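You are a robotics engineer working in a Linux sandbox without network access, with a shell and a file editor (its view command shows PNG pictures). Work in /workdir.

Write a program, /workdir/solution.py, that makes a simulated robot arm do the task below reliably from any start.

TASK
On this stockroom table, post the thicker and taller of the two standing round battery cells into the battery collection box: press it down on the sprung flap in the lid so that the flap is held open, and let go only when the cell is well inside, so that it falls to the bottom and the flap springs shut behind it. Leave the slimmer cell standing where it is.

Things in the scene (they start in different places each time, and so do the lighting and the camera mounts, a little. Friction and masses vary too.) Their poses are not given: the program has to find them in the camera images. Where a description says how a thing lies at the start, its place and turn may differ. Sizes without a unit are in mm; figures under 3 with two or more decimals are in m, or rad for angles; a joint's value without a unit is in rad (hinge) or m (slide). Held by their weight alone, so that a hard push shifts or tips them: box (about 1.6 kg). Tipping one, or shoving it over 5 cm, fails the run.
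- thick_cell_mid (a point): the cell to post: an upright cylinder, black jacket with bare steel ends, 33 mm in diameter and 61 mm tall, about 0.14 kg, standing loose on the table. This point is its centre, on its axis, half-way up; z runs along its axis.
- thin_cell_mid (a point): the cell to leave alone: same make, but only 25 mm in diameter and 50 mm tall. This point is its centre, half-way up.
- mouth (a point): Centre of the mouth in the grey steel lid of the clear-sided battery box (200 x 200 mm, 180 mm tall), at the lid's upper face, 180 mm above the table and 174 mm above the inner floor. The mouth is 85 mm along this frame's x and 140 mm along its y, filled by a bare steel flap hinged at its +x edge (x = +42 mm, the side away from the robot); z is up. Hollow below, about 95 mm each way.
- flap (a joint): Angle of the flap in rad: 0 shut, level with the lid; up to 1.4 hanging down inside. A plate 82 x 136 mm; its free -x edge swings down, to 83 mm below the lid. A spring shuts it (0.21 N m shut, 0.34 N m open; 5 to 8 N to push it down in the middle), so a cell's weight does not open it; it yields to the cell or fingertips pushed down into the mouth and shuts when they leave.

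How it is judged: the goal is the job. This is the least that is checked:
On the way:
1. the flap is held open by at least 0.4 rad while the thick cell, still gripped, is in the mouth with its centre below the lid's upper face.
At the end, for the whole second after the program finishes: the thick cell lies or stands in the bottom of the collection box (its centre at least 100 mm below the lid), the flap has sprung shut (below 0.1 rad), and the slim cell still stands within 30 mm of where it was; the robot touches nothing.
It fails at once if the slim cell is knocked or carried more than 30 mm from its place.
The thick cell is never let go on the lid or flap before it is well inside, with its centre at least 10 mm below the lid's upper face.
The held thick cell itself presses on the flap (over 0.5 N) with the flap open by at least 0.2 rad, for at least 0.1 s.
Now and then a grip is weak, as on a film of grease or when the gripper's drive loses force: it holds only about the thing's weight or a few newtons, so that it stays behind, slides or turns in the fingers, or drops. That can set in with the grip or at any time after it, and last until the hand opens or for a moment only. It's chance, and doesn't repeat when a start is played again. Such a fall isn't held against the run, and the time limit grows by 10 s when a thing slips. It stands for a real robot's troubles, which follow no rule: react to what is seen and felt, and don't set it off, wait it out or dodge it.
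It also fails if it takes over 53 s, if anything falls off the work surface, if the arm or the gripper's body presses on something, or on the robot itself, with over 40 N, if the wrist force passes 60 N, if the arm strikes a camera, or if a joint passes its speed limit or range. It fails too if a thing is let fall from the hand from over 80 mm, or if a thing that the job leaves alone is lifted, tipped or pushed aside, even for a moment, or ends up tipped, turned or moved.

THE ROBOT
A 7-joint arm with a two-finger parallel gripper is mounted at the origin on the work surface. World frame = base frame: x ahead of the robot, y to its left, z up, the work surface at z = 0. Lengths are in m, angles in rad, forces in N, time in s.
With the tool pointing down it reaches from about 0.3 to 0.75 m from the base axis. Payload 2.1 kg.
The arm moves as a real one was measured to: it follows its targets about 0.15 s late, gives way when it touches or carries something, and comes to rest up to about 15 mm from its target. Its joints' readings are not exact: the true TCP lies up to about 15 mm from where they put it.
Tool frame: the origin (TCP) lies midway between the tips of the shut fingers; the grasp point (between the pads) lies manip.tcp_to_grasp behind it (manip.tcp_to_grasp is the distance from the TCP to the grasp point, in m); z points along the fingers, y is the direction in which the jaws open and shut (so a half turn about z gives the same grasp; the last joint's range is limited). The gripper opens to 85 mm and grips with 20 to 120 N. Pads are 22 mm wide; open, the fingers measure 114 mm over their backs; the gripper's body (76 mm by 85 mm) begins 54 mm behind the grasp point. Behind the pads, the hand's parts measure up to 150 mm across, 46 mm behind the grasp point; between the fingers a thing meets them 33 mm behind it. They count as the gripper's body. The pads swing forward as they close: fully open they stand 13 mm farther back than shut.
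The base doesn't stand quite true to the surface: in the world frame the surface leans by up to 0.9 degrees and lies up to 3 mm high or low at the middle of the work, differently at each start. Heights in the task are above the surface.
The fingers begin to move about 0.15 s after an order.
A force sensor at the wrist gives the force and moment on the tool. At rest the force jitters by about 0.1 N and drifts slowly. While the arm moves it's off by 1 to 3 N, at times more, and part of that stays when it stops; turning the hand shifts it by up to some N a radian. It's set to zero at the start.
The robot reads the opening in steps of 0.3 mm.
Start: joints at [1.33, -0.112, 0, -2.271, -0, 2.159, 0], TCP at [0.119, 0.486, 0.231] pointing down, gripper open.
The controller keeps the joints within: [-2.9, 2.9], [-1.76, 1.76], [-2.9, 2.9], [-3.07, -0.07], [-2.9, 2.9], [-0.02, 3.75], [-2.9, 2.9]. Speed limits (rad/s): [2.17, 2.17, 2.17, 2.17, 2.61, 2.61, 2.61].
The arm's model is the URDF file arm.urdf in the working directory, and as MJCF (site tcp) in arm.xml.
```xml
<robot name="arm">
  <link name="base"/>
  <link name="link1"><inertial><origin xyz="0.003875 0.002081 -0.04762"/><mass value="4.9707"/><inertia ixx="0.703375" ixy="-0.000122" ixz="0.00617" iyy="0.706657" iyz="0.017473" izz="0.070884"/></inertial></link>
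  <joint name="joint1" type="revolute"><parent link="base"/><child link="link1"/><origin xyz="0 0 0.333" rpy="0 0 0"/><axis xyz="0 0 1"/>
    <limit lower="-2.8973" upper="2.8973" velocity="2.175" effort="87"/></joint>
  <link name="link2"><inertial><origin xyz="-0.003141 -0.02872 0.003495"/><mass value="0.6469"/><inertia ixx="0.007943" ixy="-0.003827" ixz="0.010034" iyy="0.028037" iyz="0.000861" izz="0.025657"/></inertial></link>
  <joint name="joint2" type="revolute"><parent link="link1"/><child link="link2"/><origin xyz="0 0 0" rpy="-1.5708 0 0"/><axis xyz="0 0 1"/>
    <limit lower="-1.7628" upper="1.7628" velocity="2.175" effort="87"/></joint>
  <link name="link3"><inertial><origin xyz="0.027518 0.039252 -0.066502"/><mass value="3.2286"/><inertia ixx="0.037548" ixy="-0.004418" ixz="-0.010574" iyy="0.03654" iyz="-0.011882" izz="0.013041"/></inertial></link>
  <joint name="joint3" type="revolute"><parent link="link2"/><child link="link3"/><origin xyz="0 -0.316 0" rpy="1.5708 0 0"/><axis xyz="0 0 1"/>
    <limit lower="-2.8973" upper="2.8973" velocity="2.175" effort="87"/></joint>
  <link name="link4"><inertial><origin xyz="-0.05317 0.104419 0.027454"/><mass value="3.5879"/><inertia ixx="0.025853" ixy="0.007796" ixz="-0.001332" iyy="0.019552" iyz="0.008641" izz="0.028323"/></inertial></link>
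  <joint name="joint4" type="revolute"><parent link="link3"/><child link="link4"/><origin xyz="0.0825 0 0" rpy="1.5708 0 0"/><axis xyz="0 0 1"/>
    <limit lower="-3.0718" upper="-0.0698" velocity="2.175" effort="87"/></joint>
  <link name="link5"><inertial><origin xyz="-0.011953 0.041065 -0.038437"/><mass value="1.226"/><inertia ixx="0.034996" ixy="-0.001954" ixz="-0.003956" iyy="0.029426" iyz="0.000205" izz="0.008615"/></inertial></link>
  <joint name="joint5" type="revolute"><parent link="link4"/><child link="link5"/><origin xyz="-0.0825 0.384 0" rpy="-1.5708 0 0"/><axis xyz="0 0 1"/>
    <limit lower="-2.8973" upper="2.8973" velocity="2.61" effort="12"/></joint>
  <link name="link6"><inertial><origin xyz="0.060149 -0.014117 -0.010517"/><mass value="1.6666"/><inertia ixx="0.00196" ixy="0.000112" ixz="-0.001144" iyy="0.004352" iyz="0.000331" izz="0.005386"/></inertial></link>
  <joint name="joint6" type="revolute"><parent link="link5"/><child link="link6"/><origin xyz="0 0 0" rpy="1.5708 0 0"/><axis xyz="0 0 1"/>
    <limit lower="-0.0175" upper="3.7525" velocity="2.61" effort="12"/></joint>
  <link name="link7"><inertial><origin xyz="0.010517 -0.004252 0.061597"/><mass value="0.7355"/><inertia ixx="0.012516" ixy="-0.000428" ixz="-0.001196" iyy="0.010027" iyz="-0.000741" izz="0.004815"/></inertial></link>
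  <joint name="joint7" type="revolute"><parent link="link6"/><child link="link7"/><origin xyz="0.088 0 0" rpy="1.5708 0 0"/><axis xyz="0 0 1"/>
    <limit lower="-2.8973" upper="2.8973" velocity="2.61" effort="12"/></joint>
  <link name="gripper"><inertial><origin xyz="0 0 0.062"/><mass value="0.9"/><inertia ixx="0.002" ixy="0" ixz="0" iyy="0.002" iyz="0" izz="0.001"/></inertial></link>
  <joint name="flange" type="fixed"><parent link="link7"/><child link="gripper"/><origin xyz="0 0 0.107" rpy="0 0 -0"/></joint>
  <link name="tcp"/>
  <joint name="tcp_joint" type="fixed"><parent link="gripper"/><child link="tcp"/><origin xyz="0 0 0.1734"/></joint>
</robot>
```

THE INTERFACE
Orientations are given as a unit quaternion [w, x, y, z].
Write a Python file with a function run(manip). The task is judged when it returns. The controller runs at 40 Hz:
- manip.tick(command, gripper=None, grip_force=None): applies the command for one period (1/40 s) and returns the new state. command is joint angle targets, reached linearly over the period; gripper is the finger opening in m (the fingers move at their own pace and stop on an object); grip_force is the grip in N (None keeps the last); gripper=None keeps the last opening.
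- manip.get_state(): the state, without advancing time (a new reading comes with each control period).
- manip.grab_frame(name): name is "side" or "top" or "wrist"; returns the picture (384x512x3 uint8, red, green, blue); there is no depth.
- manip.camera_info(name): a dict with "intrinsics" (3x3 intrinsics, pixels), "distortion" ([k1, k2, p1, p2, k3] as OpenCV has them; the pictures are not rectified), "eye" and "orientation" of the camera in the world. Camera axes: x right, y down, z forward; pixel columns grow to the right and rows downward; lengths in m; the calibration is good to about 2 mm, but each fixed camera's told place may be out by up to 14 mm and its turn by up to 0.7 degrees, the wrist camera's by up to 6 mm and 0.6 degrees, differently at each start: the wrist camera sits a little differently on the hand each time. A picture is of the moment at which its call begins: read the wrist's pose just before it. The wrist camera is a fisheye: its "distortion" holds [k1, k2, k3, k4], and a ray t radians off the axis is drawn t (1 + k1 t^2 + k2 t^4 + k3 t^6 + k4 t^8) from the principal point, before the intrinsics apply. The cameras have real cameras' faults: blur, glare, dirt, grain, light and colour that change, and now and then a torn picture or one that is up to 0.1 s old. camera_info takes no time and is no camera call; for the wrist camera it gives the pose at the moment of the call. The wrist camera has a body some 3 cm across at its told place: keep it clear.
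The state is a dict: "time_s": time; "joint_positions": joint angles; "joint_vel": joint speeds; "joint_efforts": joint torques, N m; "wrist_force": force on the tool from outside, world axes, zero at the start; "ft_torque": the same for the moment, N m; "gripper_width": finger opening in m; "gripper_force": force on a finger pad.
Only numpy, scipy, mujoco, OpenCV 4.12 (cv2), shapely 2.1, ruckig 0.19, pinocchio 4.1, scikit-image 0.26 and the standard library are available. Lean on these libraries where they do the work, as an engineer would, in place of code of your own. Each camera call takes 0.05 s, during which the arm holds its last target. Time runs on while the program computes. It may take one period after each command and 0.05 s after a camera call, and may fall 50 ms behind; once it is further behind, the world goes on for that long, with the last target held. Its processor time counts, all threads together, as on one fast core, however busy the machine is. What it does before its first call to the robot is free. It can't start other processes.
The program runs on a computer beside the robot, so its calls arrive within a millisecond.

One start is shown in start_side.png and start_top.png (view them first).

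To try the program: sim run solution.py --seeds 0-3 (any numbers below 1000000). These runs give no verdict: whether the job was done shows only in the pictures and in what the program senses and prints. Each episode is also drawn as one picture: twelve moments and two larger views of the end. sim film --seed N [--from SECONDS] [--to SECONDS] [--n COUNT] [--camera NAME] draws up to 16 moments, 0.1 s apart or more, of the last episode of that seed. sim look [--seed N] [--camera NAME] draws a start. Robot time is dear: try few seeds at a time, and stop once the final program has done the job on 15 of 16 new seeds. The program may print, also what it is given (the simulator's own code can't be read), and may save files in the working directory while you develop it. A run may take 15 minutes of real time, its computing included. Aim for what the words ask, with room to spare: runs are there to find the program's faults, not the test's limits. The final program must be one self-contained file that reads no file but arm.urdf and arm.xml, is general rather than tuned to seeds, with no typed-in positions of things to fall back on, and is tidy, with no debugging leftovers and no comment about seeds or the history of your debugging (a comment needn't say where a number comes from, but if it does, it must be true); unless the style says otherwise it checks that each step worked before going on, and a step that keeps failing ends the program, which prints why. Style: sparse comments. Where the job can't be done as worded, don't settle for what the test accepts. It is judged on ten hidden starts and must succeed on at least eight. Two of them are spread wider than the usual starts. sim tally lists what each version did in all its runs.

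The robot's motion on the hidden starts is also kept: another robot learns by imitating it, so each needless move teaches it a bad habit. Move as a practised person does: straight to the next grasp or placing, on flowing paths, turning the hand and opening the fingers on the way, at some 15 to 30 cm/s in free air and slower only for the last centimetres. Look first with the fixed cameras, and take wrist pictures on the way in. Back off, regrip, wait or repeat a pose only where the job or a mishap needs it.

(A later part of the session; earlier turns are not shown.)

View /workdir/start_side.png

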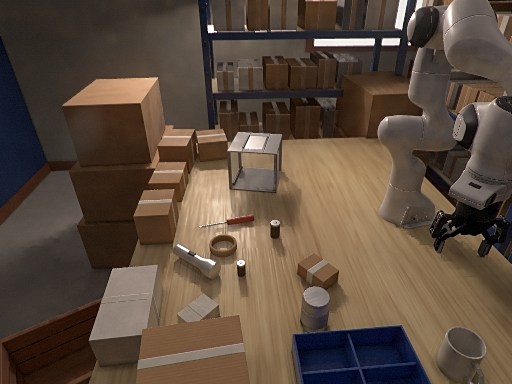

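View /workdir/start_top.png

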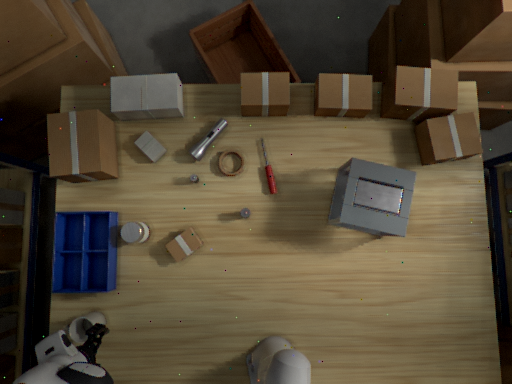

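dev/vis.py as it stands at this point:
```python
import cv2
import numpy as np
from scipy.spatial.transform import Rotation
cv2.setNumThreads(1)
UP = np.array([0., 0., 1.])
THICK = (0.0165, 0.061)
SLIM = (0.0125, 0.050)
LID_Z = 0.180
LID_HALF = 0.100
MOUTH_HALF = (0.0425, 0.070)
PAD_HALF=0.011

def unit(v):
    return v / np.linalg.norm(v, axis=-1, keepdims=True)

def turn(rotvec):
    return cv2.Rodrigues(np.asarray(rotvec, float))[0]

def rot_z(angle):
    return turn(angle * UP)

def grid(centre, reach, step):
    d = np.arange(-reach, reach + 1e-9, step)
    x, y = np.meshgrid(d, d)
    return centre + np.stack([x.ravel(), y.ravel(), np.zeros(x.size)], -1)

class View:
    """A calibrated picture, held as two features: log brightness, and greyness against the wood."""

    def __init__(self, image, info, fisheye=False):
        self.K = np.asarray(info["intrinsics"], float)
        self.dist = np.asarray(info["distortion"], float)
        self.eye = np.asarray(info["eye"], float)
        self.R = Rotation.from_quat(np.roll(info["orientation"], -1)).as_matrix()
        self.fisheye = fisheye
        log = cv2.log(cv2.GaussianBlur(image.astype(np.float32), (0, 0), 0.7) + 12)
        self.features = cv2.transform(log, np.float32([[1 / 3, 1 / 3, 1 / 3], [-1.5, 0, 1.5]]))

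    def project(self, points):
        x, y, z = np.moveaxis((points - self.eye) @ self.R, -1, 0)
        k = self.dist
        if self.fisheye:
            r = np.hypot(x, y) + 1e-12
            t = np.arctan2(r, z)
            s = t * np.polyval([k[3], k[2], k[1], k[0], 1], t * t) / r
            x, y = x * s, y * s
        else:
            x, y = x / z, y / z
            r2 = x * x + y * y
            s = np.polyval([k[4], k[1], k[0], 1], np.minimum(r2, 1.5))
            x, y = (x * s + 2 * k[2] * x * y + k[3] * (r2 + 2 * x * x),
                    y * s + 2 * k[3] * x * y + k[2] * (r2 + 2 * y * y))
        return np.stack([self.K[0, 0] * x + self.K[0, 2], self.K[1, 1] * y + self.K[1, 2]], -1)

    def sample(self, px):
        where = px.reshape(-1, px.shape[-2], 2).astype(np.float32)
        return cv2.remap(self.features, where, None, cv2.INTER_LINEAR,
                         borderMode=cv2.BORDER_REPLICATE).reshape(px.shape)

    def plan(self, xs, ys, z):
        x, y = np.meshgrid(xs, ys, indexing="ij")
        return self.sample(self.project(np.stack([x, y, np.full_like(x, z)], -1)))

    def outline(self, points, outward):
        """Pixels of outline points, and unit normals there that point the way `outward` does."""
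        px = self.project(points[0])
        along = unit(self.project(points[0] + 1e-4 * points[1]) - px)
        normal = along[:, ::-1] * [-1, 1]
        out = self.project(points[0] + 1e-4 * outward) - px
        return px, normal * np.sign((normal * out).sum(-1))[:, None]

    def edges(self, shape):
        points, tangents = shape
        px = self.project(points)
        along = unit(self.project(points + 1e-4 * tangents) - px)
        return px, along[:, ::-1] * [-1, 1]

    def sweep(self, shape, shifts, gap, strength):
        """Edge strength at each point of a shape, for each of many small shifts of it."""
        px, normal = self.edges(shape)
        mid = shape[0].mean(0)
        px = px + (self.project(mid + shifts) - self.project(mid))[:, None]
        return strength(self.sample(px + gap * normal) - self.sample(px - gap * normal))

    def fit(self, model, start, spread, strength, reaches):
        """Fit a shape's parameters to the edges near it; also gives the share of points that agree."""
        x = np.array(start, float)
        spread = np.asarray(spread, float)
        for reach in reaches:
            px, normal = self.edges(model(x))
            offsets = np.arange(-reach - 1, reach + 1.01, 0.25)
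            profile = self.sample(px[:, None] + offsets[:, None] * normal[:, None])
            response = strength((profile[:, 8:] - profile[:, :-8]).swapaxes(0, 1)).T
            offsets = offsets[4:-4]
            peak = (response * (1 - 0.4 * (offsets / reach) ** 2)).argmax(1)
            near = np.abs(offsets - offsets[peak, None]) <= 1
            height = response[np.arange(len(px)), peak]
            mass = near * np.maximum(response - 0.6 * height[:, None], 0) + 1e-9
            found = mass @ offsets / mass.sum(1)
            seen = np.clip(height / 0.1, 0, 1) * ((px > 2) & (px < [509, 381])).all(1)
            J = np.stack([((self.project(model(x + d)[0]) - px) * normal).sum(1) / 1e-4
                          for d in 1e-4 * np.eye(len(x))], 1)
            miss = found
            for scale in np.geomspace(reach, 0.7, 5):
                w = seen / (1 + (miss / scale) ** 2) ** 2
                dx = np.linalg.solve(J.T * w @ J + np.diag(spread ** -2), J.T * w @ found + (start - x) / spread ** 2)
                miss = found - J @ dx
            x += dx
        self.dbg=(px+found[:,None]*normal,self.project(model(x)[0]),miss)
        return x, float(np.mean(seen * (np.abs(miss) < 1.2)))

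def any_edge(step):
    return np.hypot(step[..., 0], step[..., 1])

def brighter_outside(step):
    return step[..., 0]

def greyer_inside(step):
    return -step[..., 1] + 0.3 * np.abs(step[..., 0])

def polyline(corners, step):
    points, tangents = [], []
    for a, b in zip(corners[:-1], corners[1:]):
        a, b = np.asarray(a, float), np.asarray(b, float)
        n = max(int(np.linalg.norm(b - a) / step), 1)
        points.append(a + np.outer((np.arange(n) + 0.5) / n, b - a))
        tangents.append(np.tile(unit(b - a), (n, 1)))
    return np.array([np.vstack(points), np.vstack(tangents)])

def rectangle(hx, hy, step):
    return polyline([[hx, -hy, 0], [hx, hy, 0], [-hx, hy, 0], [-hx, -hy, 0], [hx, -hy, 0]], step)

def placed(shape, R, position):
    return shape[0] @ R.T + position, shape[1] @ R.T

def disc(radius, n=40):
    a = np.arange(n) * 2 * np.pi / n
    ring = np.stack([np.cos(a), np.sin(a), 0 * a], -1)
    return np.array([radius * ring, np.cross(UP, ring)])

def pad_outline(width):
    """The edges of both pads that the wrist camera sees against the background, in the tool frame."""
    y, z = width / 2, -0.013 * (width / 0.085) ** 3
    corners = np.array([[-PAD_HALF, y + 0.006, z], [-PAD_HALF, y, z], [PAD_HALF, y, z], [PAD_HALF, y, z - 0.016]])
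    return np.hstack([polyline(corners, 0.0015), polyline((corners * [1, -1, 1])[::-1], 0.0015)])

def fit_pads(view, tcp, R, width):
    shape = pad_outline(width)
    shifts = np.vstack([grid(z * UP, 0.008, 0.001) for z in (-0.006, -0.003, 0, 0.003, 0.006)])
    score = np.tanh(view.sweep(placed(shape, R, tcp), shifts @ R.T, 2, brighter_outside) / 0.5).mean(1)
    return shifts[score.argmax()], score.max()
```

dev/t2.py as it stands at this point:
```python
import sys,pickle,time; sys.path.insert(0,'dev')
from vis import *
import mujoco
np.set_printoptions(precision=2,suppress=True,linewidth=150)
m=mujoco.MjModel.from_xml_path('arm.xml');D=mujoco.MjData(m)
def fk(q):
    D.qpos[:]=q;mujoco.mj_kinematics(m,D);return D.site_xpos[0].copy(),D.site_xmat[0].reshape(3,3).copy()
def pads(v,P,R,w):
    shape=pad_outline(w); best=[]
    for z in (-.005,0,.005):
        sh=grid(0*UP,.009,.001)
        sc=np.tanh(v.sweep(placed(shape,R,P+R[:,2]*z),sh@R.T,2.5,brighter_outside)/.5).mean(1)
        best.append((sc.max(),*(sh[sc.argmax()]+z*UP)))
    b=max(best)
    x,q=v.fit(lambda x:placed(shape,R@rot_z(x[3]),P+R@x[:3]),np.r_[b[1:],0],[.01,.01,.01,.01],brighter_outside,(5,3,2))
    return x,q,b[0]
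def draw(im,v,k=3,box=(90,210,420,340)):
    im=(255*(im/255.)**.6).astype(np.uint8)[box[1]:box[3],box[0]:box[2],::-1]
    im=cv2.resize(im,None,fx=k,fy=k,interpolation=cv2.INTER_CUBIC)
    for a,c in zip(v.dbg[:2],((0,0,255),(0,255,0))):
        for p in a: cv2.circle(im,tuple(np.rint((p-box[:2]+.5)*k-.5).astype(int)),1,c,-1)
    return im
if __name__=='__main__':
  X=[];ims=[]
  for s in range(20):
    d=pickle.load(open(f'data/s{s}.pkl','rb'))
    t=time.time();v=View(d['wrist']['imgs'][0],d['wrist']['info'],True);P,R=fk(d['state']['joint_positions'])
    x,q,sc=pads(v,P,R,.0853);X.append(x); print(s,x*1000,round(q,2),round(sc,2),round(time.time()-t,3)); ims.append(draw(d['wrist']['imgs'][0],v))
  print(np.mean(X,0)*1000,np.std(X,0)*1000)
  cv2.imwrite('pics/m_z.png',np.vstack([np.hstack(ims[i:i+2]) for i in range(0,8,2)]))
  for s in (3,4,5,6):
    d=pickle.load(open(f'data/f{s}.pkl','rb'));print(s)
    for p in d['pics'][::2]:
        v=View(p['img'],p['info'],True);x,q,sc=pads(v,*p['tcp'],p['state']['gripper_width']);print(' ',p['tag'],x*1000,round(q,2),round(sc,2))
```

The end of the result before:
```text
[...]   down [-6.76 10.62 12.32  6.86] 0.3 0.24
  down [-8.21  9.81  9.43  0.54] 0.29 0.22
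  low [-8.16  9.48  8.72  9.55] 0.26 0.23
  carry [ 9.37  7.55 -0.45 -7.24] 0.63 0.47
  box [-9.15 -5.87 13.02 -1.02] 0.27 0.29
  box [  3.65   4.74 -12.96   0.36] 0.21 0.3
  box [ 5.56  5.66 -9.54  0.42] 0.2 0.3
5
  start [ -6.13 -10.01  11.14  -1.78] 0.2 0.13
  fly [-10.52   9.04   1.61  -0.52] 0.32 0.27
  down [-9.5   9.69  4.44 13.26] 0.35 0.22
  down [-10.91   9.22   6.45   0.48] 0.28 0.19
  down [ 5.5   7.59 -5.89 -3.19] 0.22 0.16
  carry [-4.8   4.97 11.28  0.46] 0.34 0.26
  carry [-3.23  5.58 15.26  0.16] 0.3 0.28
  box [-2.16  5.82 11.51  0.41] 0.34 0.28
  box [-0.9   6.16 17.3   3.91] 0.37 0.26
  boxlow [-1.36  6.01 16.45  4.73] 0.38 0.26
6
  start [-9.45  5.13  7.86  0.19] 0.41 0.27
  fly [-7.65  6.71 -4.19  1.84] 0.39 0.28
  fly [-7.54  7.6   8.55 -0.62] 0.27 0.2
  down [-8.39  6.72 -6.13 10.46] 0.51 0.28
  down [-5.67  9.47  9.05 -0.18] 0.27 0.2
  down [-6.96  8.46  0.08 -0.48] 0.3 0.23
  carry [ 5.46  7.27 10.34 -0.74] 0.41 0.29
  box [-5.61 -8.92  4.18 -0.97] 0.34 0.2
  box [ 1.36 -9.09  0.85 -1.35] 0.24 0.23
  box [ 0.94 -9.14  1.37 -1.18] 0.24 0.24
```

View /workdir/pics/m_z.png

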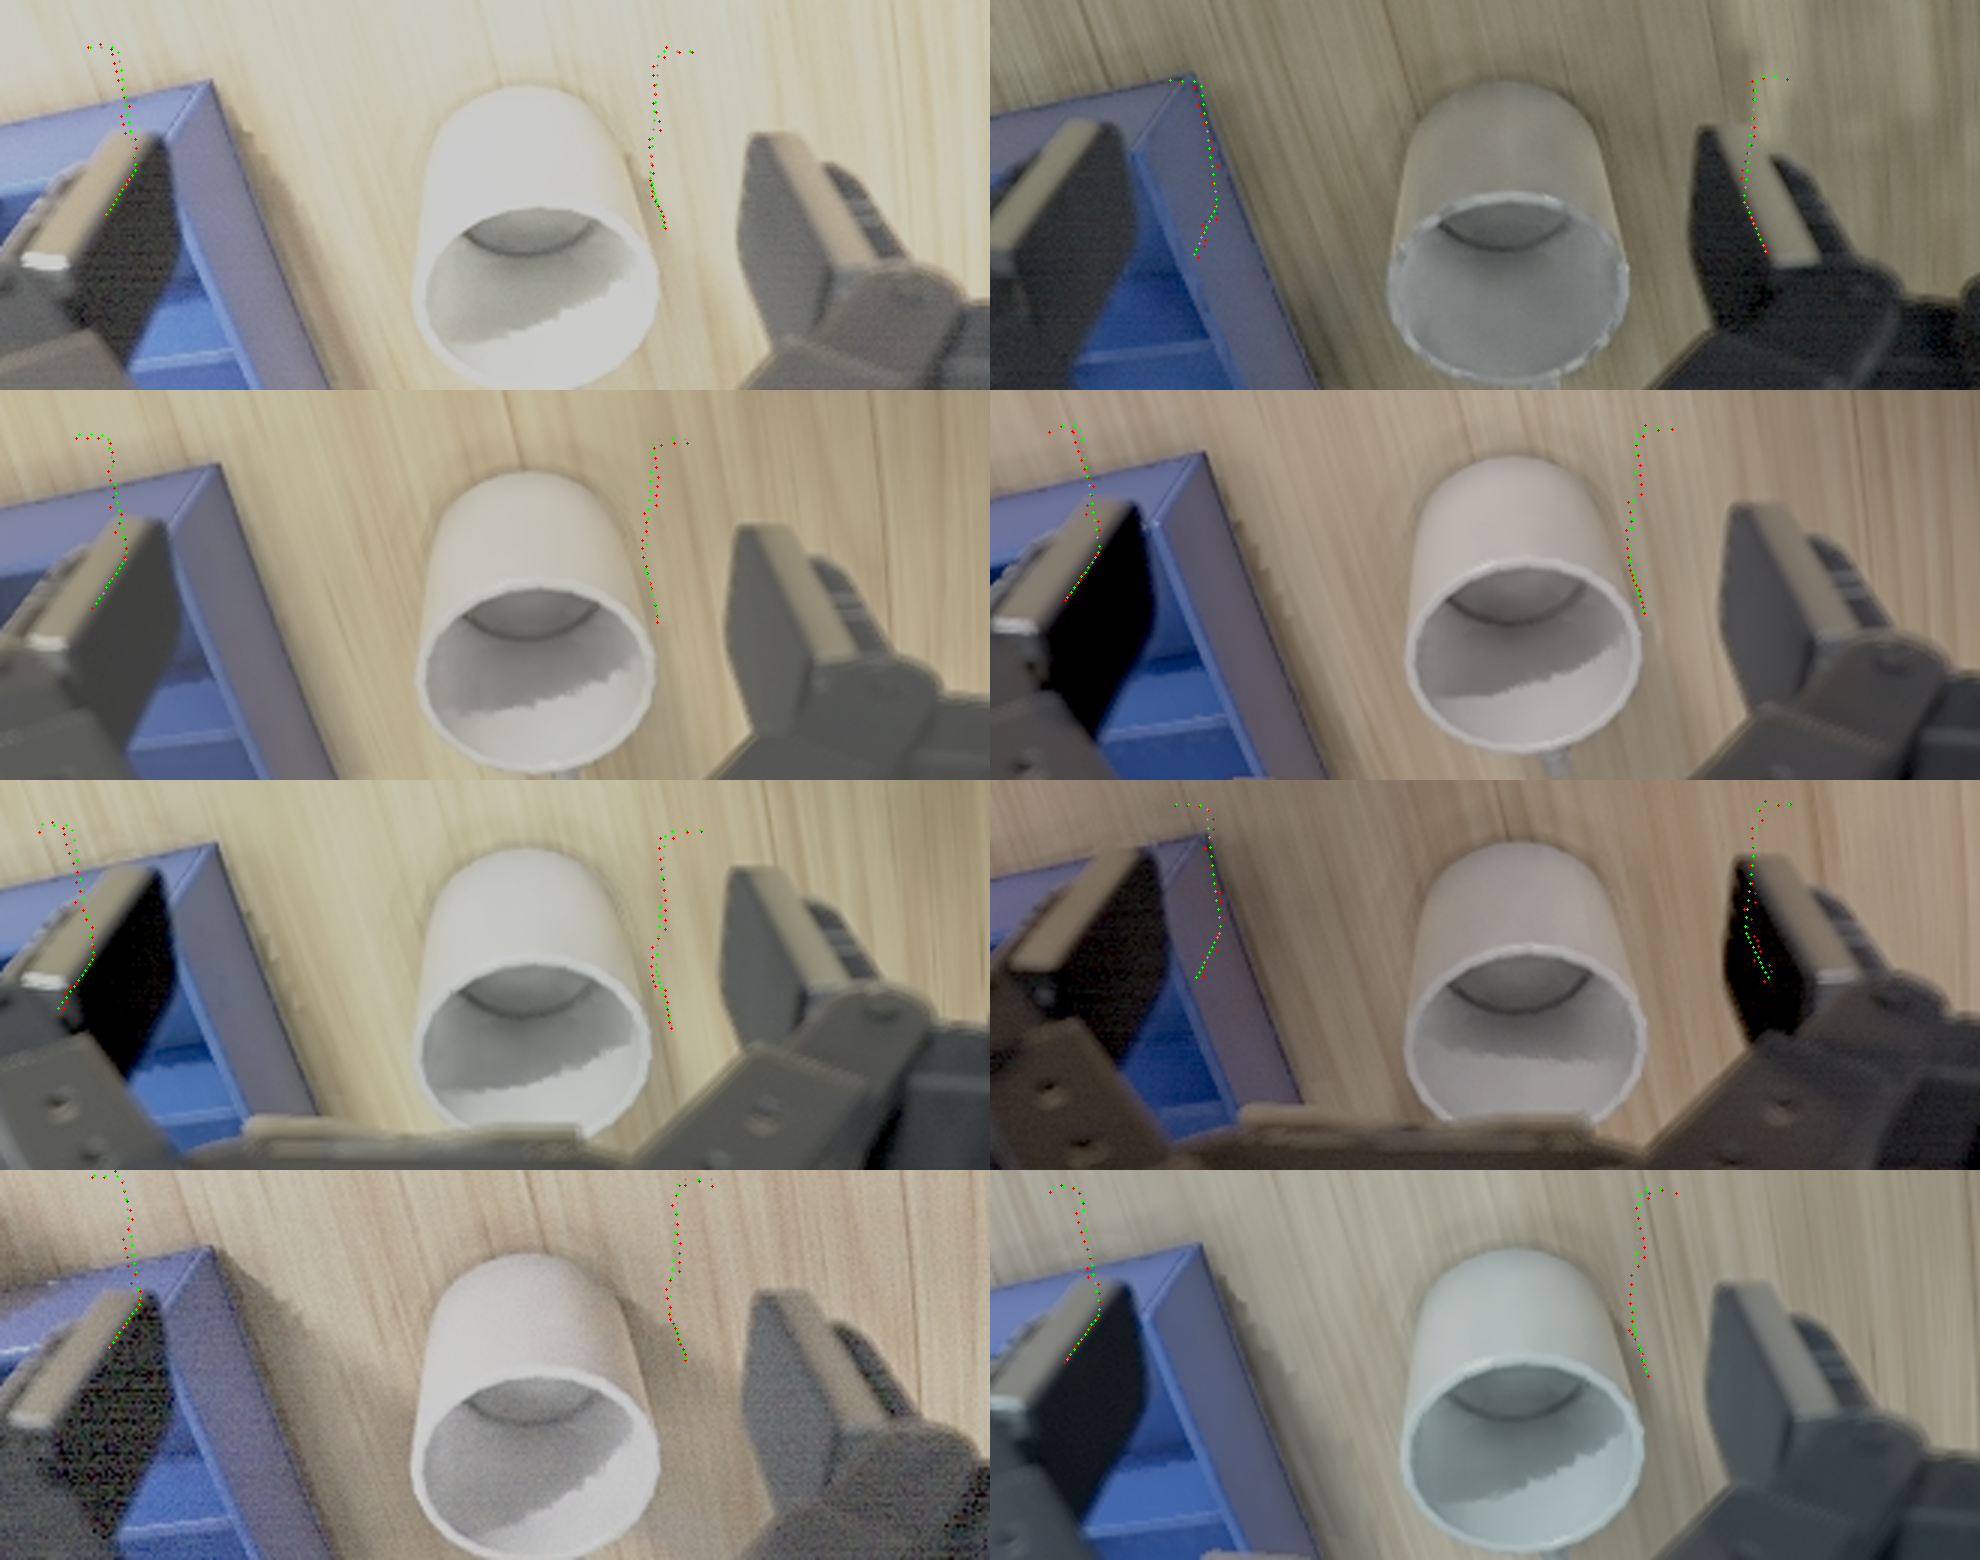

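```bash
cd /workdir; sed -i 's/return np.hstack(\[polyline(corners, 0.0015), polyline((corners \* \[1, -1, 1\])\[::-1\], 0.0015)\])/return np.hstack([polyline(corners[::-1], 0.0015), polyline(corners * [1, -1, 1], 0.0015)])/' dev/vis.py; python3 dev/t2.py
```

View /workdir/pics/m_z.png

```text
0 [ 3.84 -4.26 -3.83 -5.78] 0.86 0.81 0.038
1 [ 2.59  1.67 -2.69 -3.91] 0.86 0.74 0.031
2 [ 5.36 -3.17 -0.4   2.25] 0.83 0.75 0.031
3 [ 0.26 -2.47 -4.19 -2.1 ] 0.89 0.89 0.029
4 [-0.6  -2.25  2.61 -6.67] 0.92 0.89 0.027
5 [-3.7  -4.02  0.64  0.9 ] 0.91 0.9 0.027
6 [ 0.78 -4.13 -5.74 -7.14] 0.85 0.74 0.027
7 [ 1.18 -0.67 -2.85 -2.89] 0.87 0.81 0.027
8 [ 2.3  -0.24 -2.65  5.54] 0.89 0.83 0.027
9 [ 0.77 -4.7  -2.67 -0.19] 0.85 0.73 0.026
10 [ 4.16  1.56  0.85 -5.25] 0.89 0.89 0.027
11 [ 5.24 -3.96  0.48  7.04] 0.87 0.8 0.029
12 [-1.56 -2.06 -5.88 -3.38] 0.78 0.68 0.027
13 [ 0.33 -5.47 -4.95  3.36] 0.88 0.96 0.029
14 [ 3.08 -3.7  -2.22 -0.03] 0.85 0.81 0.031
15 [-1.02  2.96 -5.9  -2.7 ] 0.87 0.95 0.034
16 [ 3.4  -1.54 -4.48 -1.1 ] 0.85 0.79 0.03
17 [-2.79 -1.38 -4.84  8.09] 0.87 0.85 0.026
18 [ 4.04 -3.33 -4.88  4.2 ] 0.85 0.78 0.025
19 [ 1.92  0.73 -1.45  5.3 ] 0.86 0.86 0.024
[ 1.48 -2.02 -2.75 -0.22] [2.51 2.31 2.45 4.54]
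3
  start [ 0.3  -2.49 -4.08 -1.86] 0.89 0.89
  fly [  0.99  -2.76  -3.56 -12.09] 0.85 0.68
  down [-1.19 -2.38 -5.3  -2.81] 0.85 0.94
  down [-0.64 -2.47 -5.29 -1.62] 0.86 0.94
  down [-0.56 -2.51 -5.05 -1.59] 0.86 0.95
  carry [-0.19 -2.67 -7.97 -0.45] 0.96 0.95
  carry [ 1.29 -2.64 -3.96 -0.04] 0.88 0.91
  carry [ 1.62 -2.64 -3.32  1.31] 0.97 0.9
  box [-0.02 -2.47 -7.67  1.69] 0.96 0.88
  box [ 0.26 -2.56 -7.3   5.03] 0.89 0.77
  box [ 0.33 -2.58 -7.19  4.47] 0.89 0.77
4
  start [-0.56 -2.25  2.71 -6.73] 0.92 0.89
  fly [  0.66  -2.59   3.28 -10.04] 0.95 0.92
  fly [-0.55 -2.44  2.75 -8.86] 0.88 0.9
  down [-1.5  -2.45  1.94 -5.6 ] 0.85 0.95
  down [-1.45 -2.5   2.11 -7.65] 0.86 0.95
  low [-1.31 -2.5   2.24 -7.11] 0.87 0.95
  carry [-0.33 -2.64  0.59 -2.57] 0.99 0.93
  box [-0.41 -2.48 -0.22  2.36] 1.0 0.94
  box [-0.55 -2.63 -0.96  2.43] 1.0 0.97
  box [-0.52 -2.6  -0.79  2.89] 0.98 0.97
5
  start [-3.71 -4.01  0.66  1.02] 0.91 0.9
  fly [-2.71 -4.1   1.28 -0.59] 0.91 0.94
  down [-4.21 -3.69  0.39  3.11] 0.86 0.91
  down [-4.05 -3.71  0.39  2.84] 0.85 0.86
  down [-3.97 -3.75  0.52  3.82] 0.85 0.86
  carry [-3.31 -3.63 -0.81  8.15] 1.0 0.89
  carry [-6.79 -5.57 -9.62  1.28] 0.53 0.7
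  box [ -6.92  -5.48 -10.89  11.54] 0.67 0.76
  box [-3.09 -3.89 -1.27  9.14] 1.0 0.88
  boxlow [-3.09 -3.89 -1.31  9.11] 1.0 0.88
6
  start [ 0.8  -4.12 -5.55 -6.1 ] 0.88 0.74
  fly [  1.53  -4.38  -5.18 -12.54] 0.89 0.78
  fly [ 1.38 -4.41 -5.44 -5.05] 0.87 0.92
  down [ 0.08 -4.06 -5.91 -2.14] 0.75 0.65
  down [ 0.55 -4.11 -6.22 -5.73] 0.75 0.71
  down [ 0.31 -4.16 -6.04 -5.89] 0.81 0.67
  carry [ -4.1   -5.98 -19.51  -0.86] 0.78 0.62
  box [ 1.11 -4.33 -8.26  6.74] 0.76 0.62
  box [ 1.56 -4.24 -8.05 -0.26] 0.8 0.62
  box [ 1.09 -4.44 -9.09  2.18] 0.78 0.6
```

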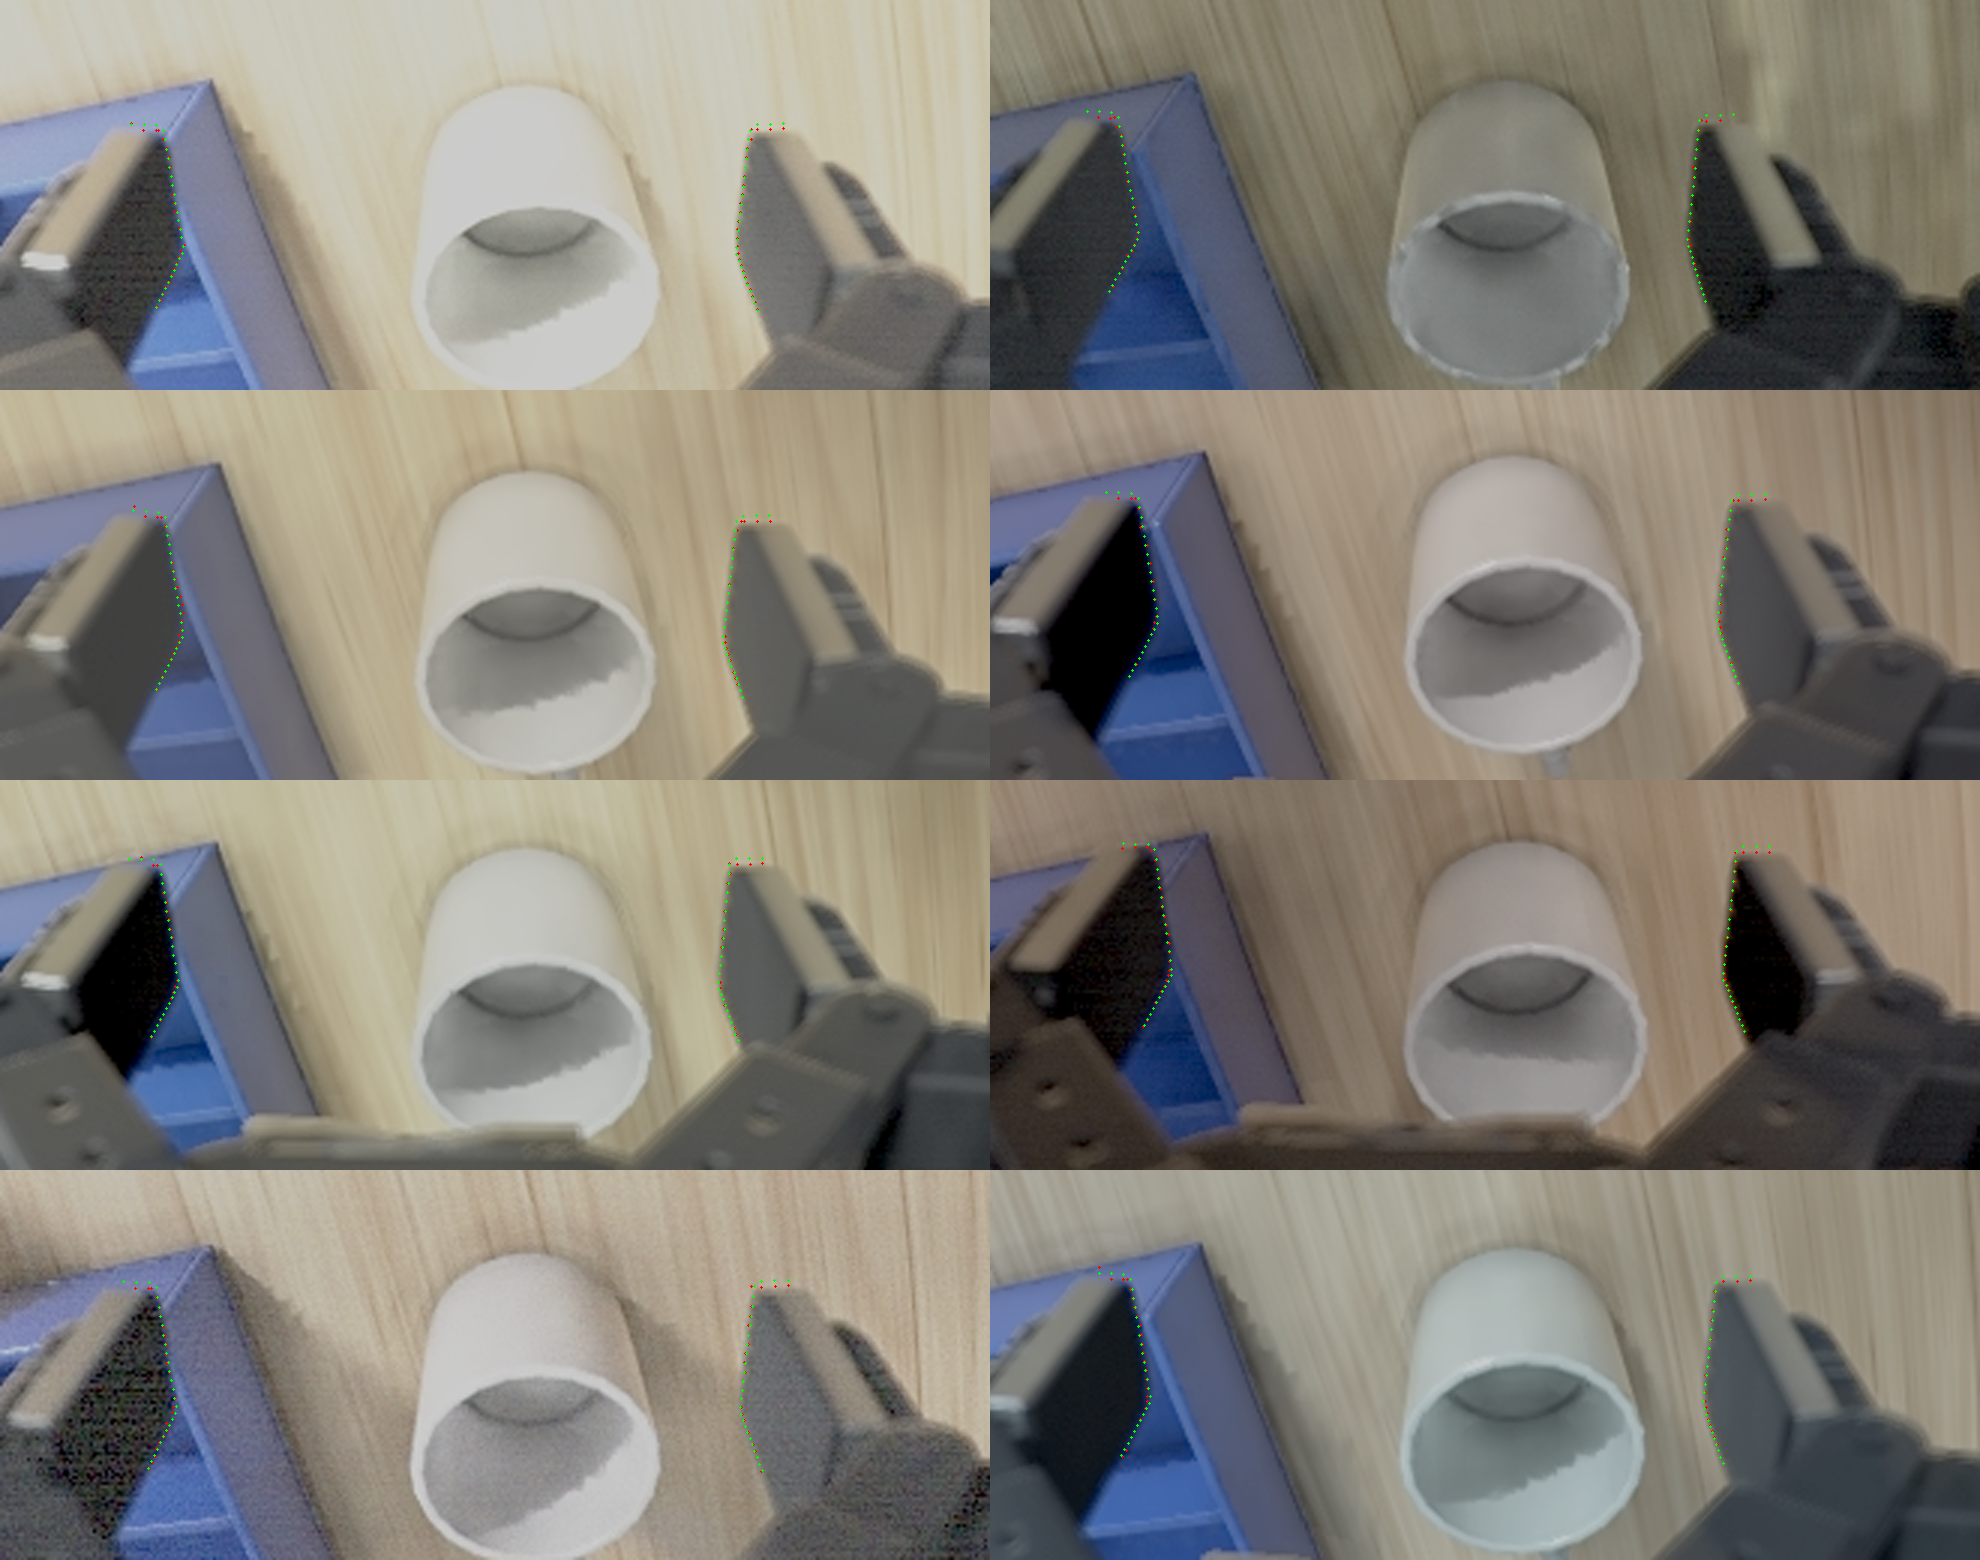

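```bash
cd /workdir; python3 - <<'E'
s=open('dev/vis.py').read()
s=s.replace("""            response = strength(""","""            light = np.exp(profile[..., 0])
            profile[..., 0] = light / light.mean(1, keepdims=True)
            response = strength(""")
s=s.replace("(profile[:, 8:] - profile[:, :-8]).swapaxes(0, 1)).T","profile[:, 8:] - profile[:, :-8])")
open('dev/vis.py','w').write(s)
E
python3 dev/t2.py | tail -47
cat > dev/t3.py <<'E'
import sys,pickle,time; sys.path.insert(0,'dev')
from t2 import *
ims=[]
for s in (3,4,5,6):
    d=pickle.load(open(f'data/f{s}.pkl','rb'));print(s, d['xy']*1000,np.array(d['box'][1:])*1000)
    p=[p for p in d['pics'] if p['tag']=='low'][0]
    cal=pads(View(p['img'],p['info'],True),*p['tcp'],.0853)[0][:3]
    for p in d['pics']:
        v=View(p['img'],p['info'],True); P,R=p['tcp']; v.eye=v.eye-R@cal; t=time.time()
        if p['tag'] in('down','low'):
            c0=np.r_[d['xy'],.061]; sh=grid(0*UP,.036,.002); D_=disc(.0165)
            sc=np.tanh(v.sweep(placed(D_,np.eye(3),c0),sh,3,greyer_inside)/.3).mean(1)
            x,q=v.fit(lambda x:placed(D_,np.eye(3),x),c0+sh[sc.argmax()],[.01,.01,.05],greyer_inside,(5,3,2))
            print('  cell',round(P[2],3),x*1000,round(q,2),sc.max().round(2),round(time.time()-t,3))
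            if p['tag']=='low': ims.append(draw(p['img'],v,3,(90,150,420,300)))
        if p['tag'] in('box','boxlow'):
            b=d['box']; c0=np.r_[b[1:3],.18]; sh=grid(0*UP,.036,.003)
            S=polyline([[.03,.1,0],[-.1,.1,0],[-.1,-.1,0],[.03,-.1,0]],.005)
            sc=np.tanh(v.sweep(placed(S,rot_z(b[3]),c0),sh,5,greyer_inside)/.3).mean(1)
            x,q=v.fit(lambda x:placed(S,turn([x[4],x[5],0])@rot_z(x[3]),x[:3]),np.r_[c0+sh[sc.argmax()],b[3],0,0],[.01,.01,.02,.1,.002,.002],any_edge,(14,6,3))
            print('  lid',round(P[2],3),x*1000,round(q,2),sc.max().round(2),round(time.time()-t,3))
            if p['tag']=='boxlow':
                M=v.project(placed(rectangle(*MOUTH_HALF,.004),turn([x[4],x[5],0])@rot_z(x[3]),x[:3])[0]); v.dbg=(v.dbg[0],np.vstack([v.dbg[1],M]))
                ims.append(draw(p['img'],v,3,(90,40,420,300)))
cv2.imwrite('pics/m_z.png',np.vstack([np.hstack(ims[0:4:2]),np.hstack(ims[4::2]),np.hstack(ims[1:4:2])]))
E
python3 dev/t3.py
```

View /workdir/pics/m_z.png

```text
19 [ 2.41  0.78 -0.79  5.98] 0.86 0.86 0.032
[ 2.02 -1.99 -1.98  0.79] [2.46 2.33 2.49 4.6 ]
3
  start [ 0.85 -2.48 -3.3  -2.82] 0.87 0.89
  fly [  1.33  -2.83  -3.07 -11.49] 0.83 0.68
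  down [ 0.42 -2.52 -3.6  -3.65] 0.85 0.94
  down [ 0.27 -2.5  -3.96 -4.05] 0.86 0.94
  down [ 0.24 -2.55 -3.94 -2.72] 0.86 0.95
  carry [ 2.12 -2.48 -2.41  0.05] 1.0 0.95
  carry [ 2.58 -2.48 -1.06 -1.87] 0.97 0.91
  carry [ 2.62 -2.47 -1.07 -0.07] 0.99 0.9
  box [ 1.67 -2.43 -3.6   1.22] 1.0 0.88
  box [ 1.53 -2.48 -4.39  3.89] 0.89 0.77
  box [ 1.52 -2.49 -4.37  3.7 ] 0.88 0.77
4
  start [ 0.02 -2.33  3.67 -5.08] 0.89 0.89
  fly [ 1.14 -2.62  4.15 -8.  ] 0.98 0.92
  fly [ 0.29 -2.56  4.08 -4.92] 0.87 0.9
  down [-0.17 -2.44  3.4  -5.53] 0.87 0.95
  down [-0.39 -2.46  3.35 -5.12] 0.86 0.95
  low [-0.35 -2.48  3.35 -5.15] 0.87 0.95
  carry [ 1.55 -2.37  5.18 -3.05] 1.0 0.93
  box [ 0.93 -2.33  3.17 -0.16] 1.0 0.94
  box [ 0.67 -2.44  2.22  0.6 ] 1.0 0.97
  box [ 0.66 -2.42  2.3   0.69] 1.0 0.97
5
  start [-3.04 -3.88  1.84  3.72] 0.91 0.9
  fly [-2.2  -4.06  2.11  1.1 ] 0.98 0.94
  down [-3.27 -3.84  1.73  4.24] 0.87 0.91
  down [-3.32 -3.88  1.26  5.19] 0.87 0.86
  down [-3.36 -3.9   1.3   5.4 ] 0.85 0.86
  carry [-1.75 -3.72  3.21  7.7 ] 1.0 0.89
  carry [-5.96 -5.55 -7.5   1.12] 0.61 0.7
  box [-2.25 -3.85  1.05  8.74] 0.88 0.76
  box [-2.41 -3.87  0.65  8.52] 1.0 0.88
  boxlow [-2.41 -3.87  0.64  8.49] 1.0 0.88
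6
  start [ 1.32 -4.14 -5.11 -7.67] 0.89 0.74
  fly [  1.77  -4.36  -4.67 -14.27] 0.89 0.78
  fly [ 1.86 -4.34 -4.76 -5.54] 0.87 0.92
  down [ 0.89 -4.17 -5.21 -1.77] 0.73 0.65
  down [ 0.93 -4.15 -5.54 -5.79] 0.75 0.71
  down [ 0.69 -4.2  -5.46 -5.95] 0.7 0.67
  carry [ -2.26  -5.85 -14.99   0.67] 0.75 0.62
  box [ 1.81 -4.31 -6.44  4.03] 0.81 0.62
  box [ 1.99 -4.2  -6.6   0.  ] 0.86 0.62
  box [ 2.23 -4.21 -6.26 -0.31] 0.82 0.6
3 [464. 286.] [ 514.   -352.   -174.53]
  cell 0.193 [478.25 289.31  60.34] 1.0 0.93 0.015
  cell 0.152 [476.67 289.93  62.1 ] 1.0 0.92 0.015
  cell 0.103 [475.04 290.78  62.86] 1.0 0.9 0.015
  cell 0.085 [475.83 290.67  60.24] 1.0 0.88 0.014
  cell 0.085 [475.9  290.67  60.27] 1.0 0.89 0.015
  cell 0.085 [476.   290.69  60.1 ] 1.0 0.89 0.014
  lid 0.292 [ 521.33 -352.97  180.65 -190.8    -0.1    -0.51] 1.0 0.95 0.022
  lid 0.264 [ 521.13 -352.03  180.14 -190.13   -0.11   -0.51] 0.97 0.93 0.023
  lid 0.237 [ 521.16 -351.83  181.03 -190.79   -0.14   -0.7 ] 0.98 0.93 0.022
  lid 0.237 [ 521.09 -351.85  181.1  -191.06   -0.13   -0.7 ] 0.98 0.93 0.024
  lid 0.237 [ 521.09 -351.84  181.06 -191.06   -0.14   -0.72] 0.98 0.93 0.022
  lid 0.237 [ 521.08 -351.82  181.04 -191.15   -0.14   -0.72] 0.98 0.93 0.023
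4 [443. 208.] [ 470. -156.    0.]
  cell 0.196 [455.14 202.03  71.24] 1.0 0.95 0.014
  cell 0.153 [455.54 202.61  67.31] 1.0 0.94 0.013
  cell 0.108 [454.33 203.29  67.23] 1.0 0.93 0.014
  cell 0.086 [455.2  203.35  64.38] 1.0 0.93 0.015
  cell 0.086 [455.24 203.41  64.49] 1.0 0.94 0.015
  cell 0.086 [455.18 203.42  64.59] 1.0 0.94 0.015
  lid 0.292 [ 488.47 -171.53  189.56  -11.5     0.     -0.38] 1.0 0.96 0.025
  lid 0.265 [ 488.28 -170.7   189.54  -10.37   -0.     -0.51] 1.0 0.96 0.025
  lid 0.238 [ 488.08 -170.46  189.86  -10.02   -0.     -0.67] 0.99 0.95 0.022
  lid 0.238 [ 488.01 -170.46  189.85  -10.28   -0.02   -0.63] 1.0 0.95 0.02
  lid 0.238 [ 488.01 -170.46  189.85  -10.26   -0.01   -0.6 ] 1.0 0.95 0.019
  lid 0.238 [ 488.   -170.46  189.86  -10.42   -0.01   -0.59] 1.0 0.95 0.02
5 [424. 203.] [ 530.   -112.   -174.53]
  cell 0.194 [435.04 200.06  61.82] 1.0 0.96 0.015
  cell 0.153 [433.35 200.54  64.59] 1.0 0.95 0.015
  cell 0.104 [432.59 201.11  63.6 ] 1.0 0.96 0.015
  cell 0.086 [433.62 200.89  59.89] 1.0 0.96 0.011
  cell 0.086 [433.55 200.95  60.32] 1.0 0.96 0.011
  cell 0.086 [433.49 200.96  60.49] 1.0 0.96 0.011
  lid 0.291 [ 545.3  -125.51  181.84 -206.12   -0.12   -0.52] 1.0 0.97 0.02
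  lid 0.262 [ 545.01 -125.12  182.13 -205.28   -0.14   -0.59] 1.0 0.97 0.021
  lid 0.238 [ 544.85 -124.55  182.29 -204.96   -0.15   -0.73] 1.0 0.97 0.023
  lid 0.238 [ 544.74 -124.55  182.3  -204.91   -0.17   -0.73] 0.99 0.97 0.021
  lid 0.238 [ 544.76 -124.51  182.3  -204.84   -0.18   -0.76] 0.99 0.97 0.022
  lid 0.238 [ 544.76 -124.53  182.3  -205.     -0.17   -0.73] 0.99 0.97 0.023
6 [602. 109.] [ 634.   -160.    -87.27]
  cell 0.191 [617.61 103.22  62.18] 1.0 0.87 0.014
  cell 0.152 [614.76 104.08  67.58] 1.0 0.91 0.013
  cell 0.102 [612.74 105.28  69.57] 0.98 0.89 0.013
  cell 0.085 [614.76 105.31  64.17] 1.0 0.92 0.012
  cell 0.085 [615.   105.18  63.89] 1.0 0.91 0.012
  cell 0.085 [615.05 105.18  63.75] 1.0 0.9 0.012
  lid 0.291 [ 640.94 -167.85  186.81 -121.48    0.02   -0.07] 0.99 0.92 0.025
  lid 0.261 [ 640.66 -167.38  186.94 -121.03   -0.07   -0.52] 0.98 0.9 0.026
  lid 0.237 [ 640.49 -166.9   187.31 -121.04   -0.1    -0.66] 1.0 0.83 0.025
  lid 0.237 [ 640.41 -166.92  187.27 -120.27   -0.1    -0.7 ] 1.0 0.83 0.025
  lid 0.237 [ 640.41 -166.94  187.33 -121.01   -0.1    -0.73] 1.0 0.83 0.024
  lid 0.237 [ 640.44 -166.93  187.29 -120.58   -0.11   -0.73] 1.0 0.83 0.019
```

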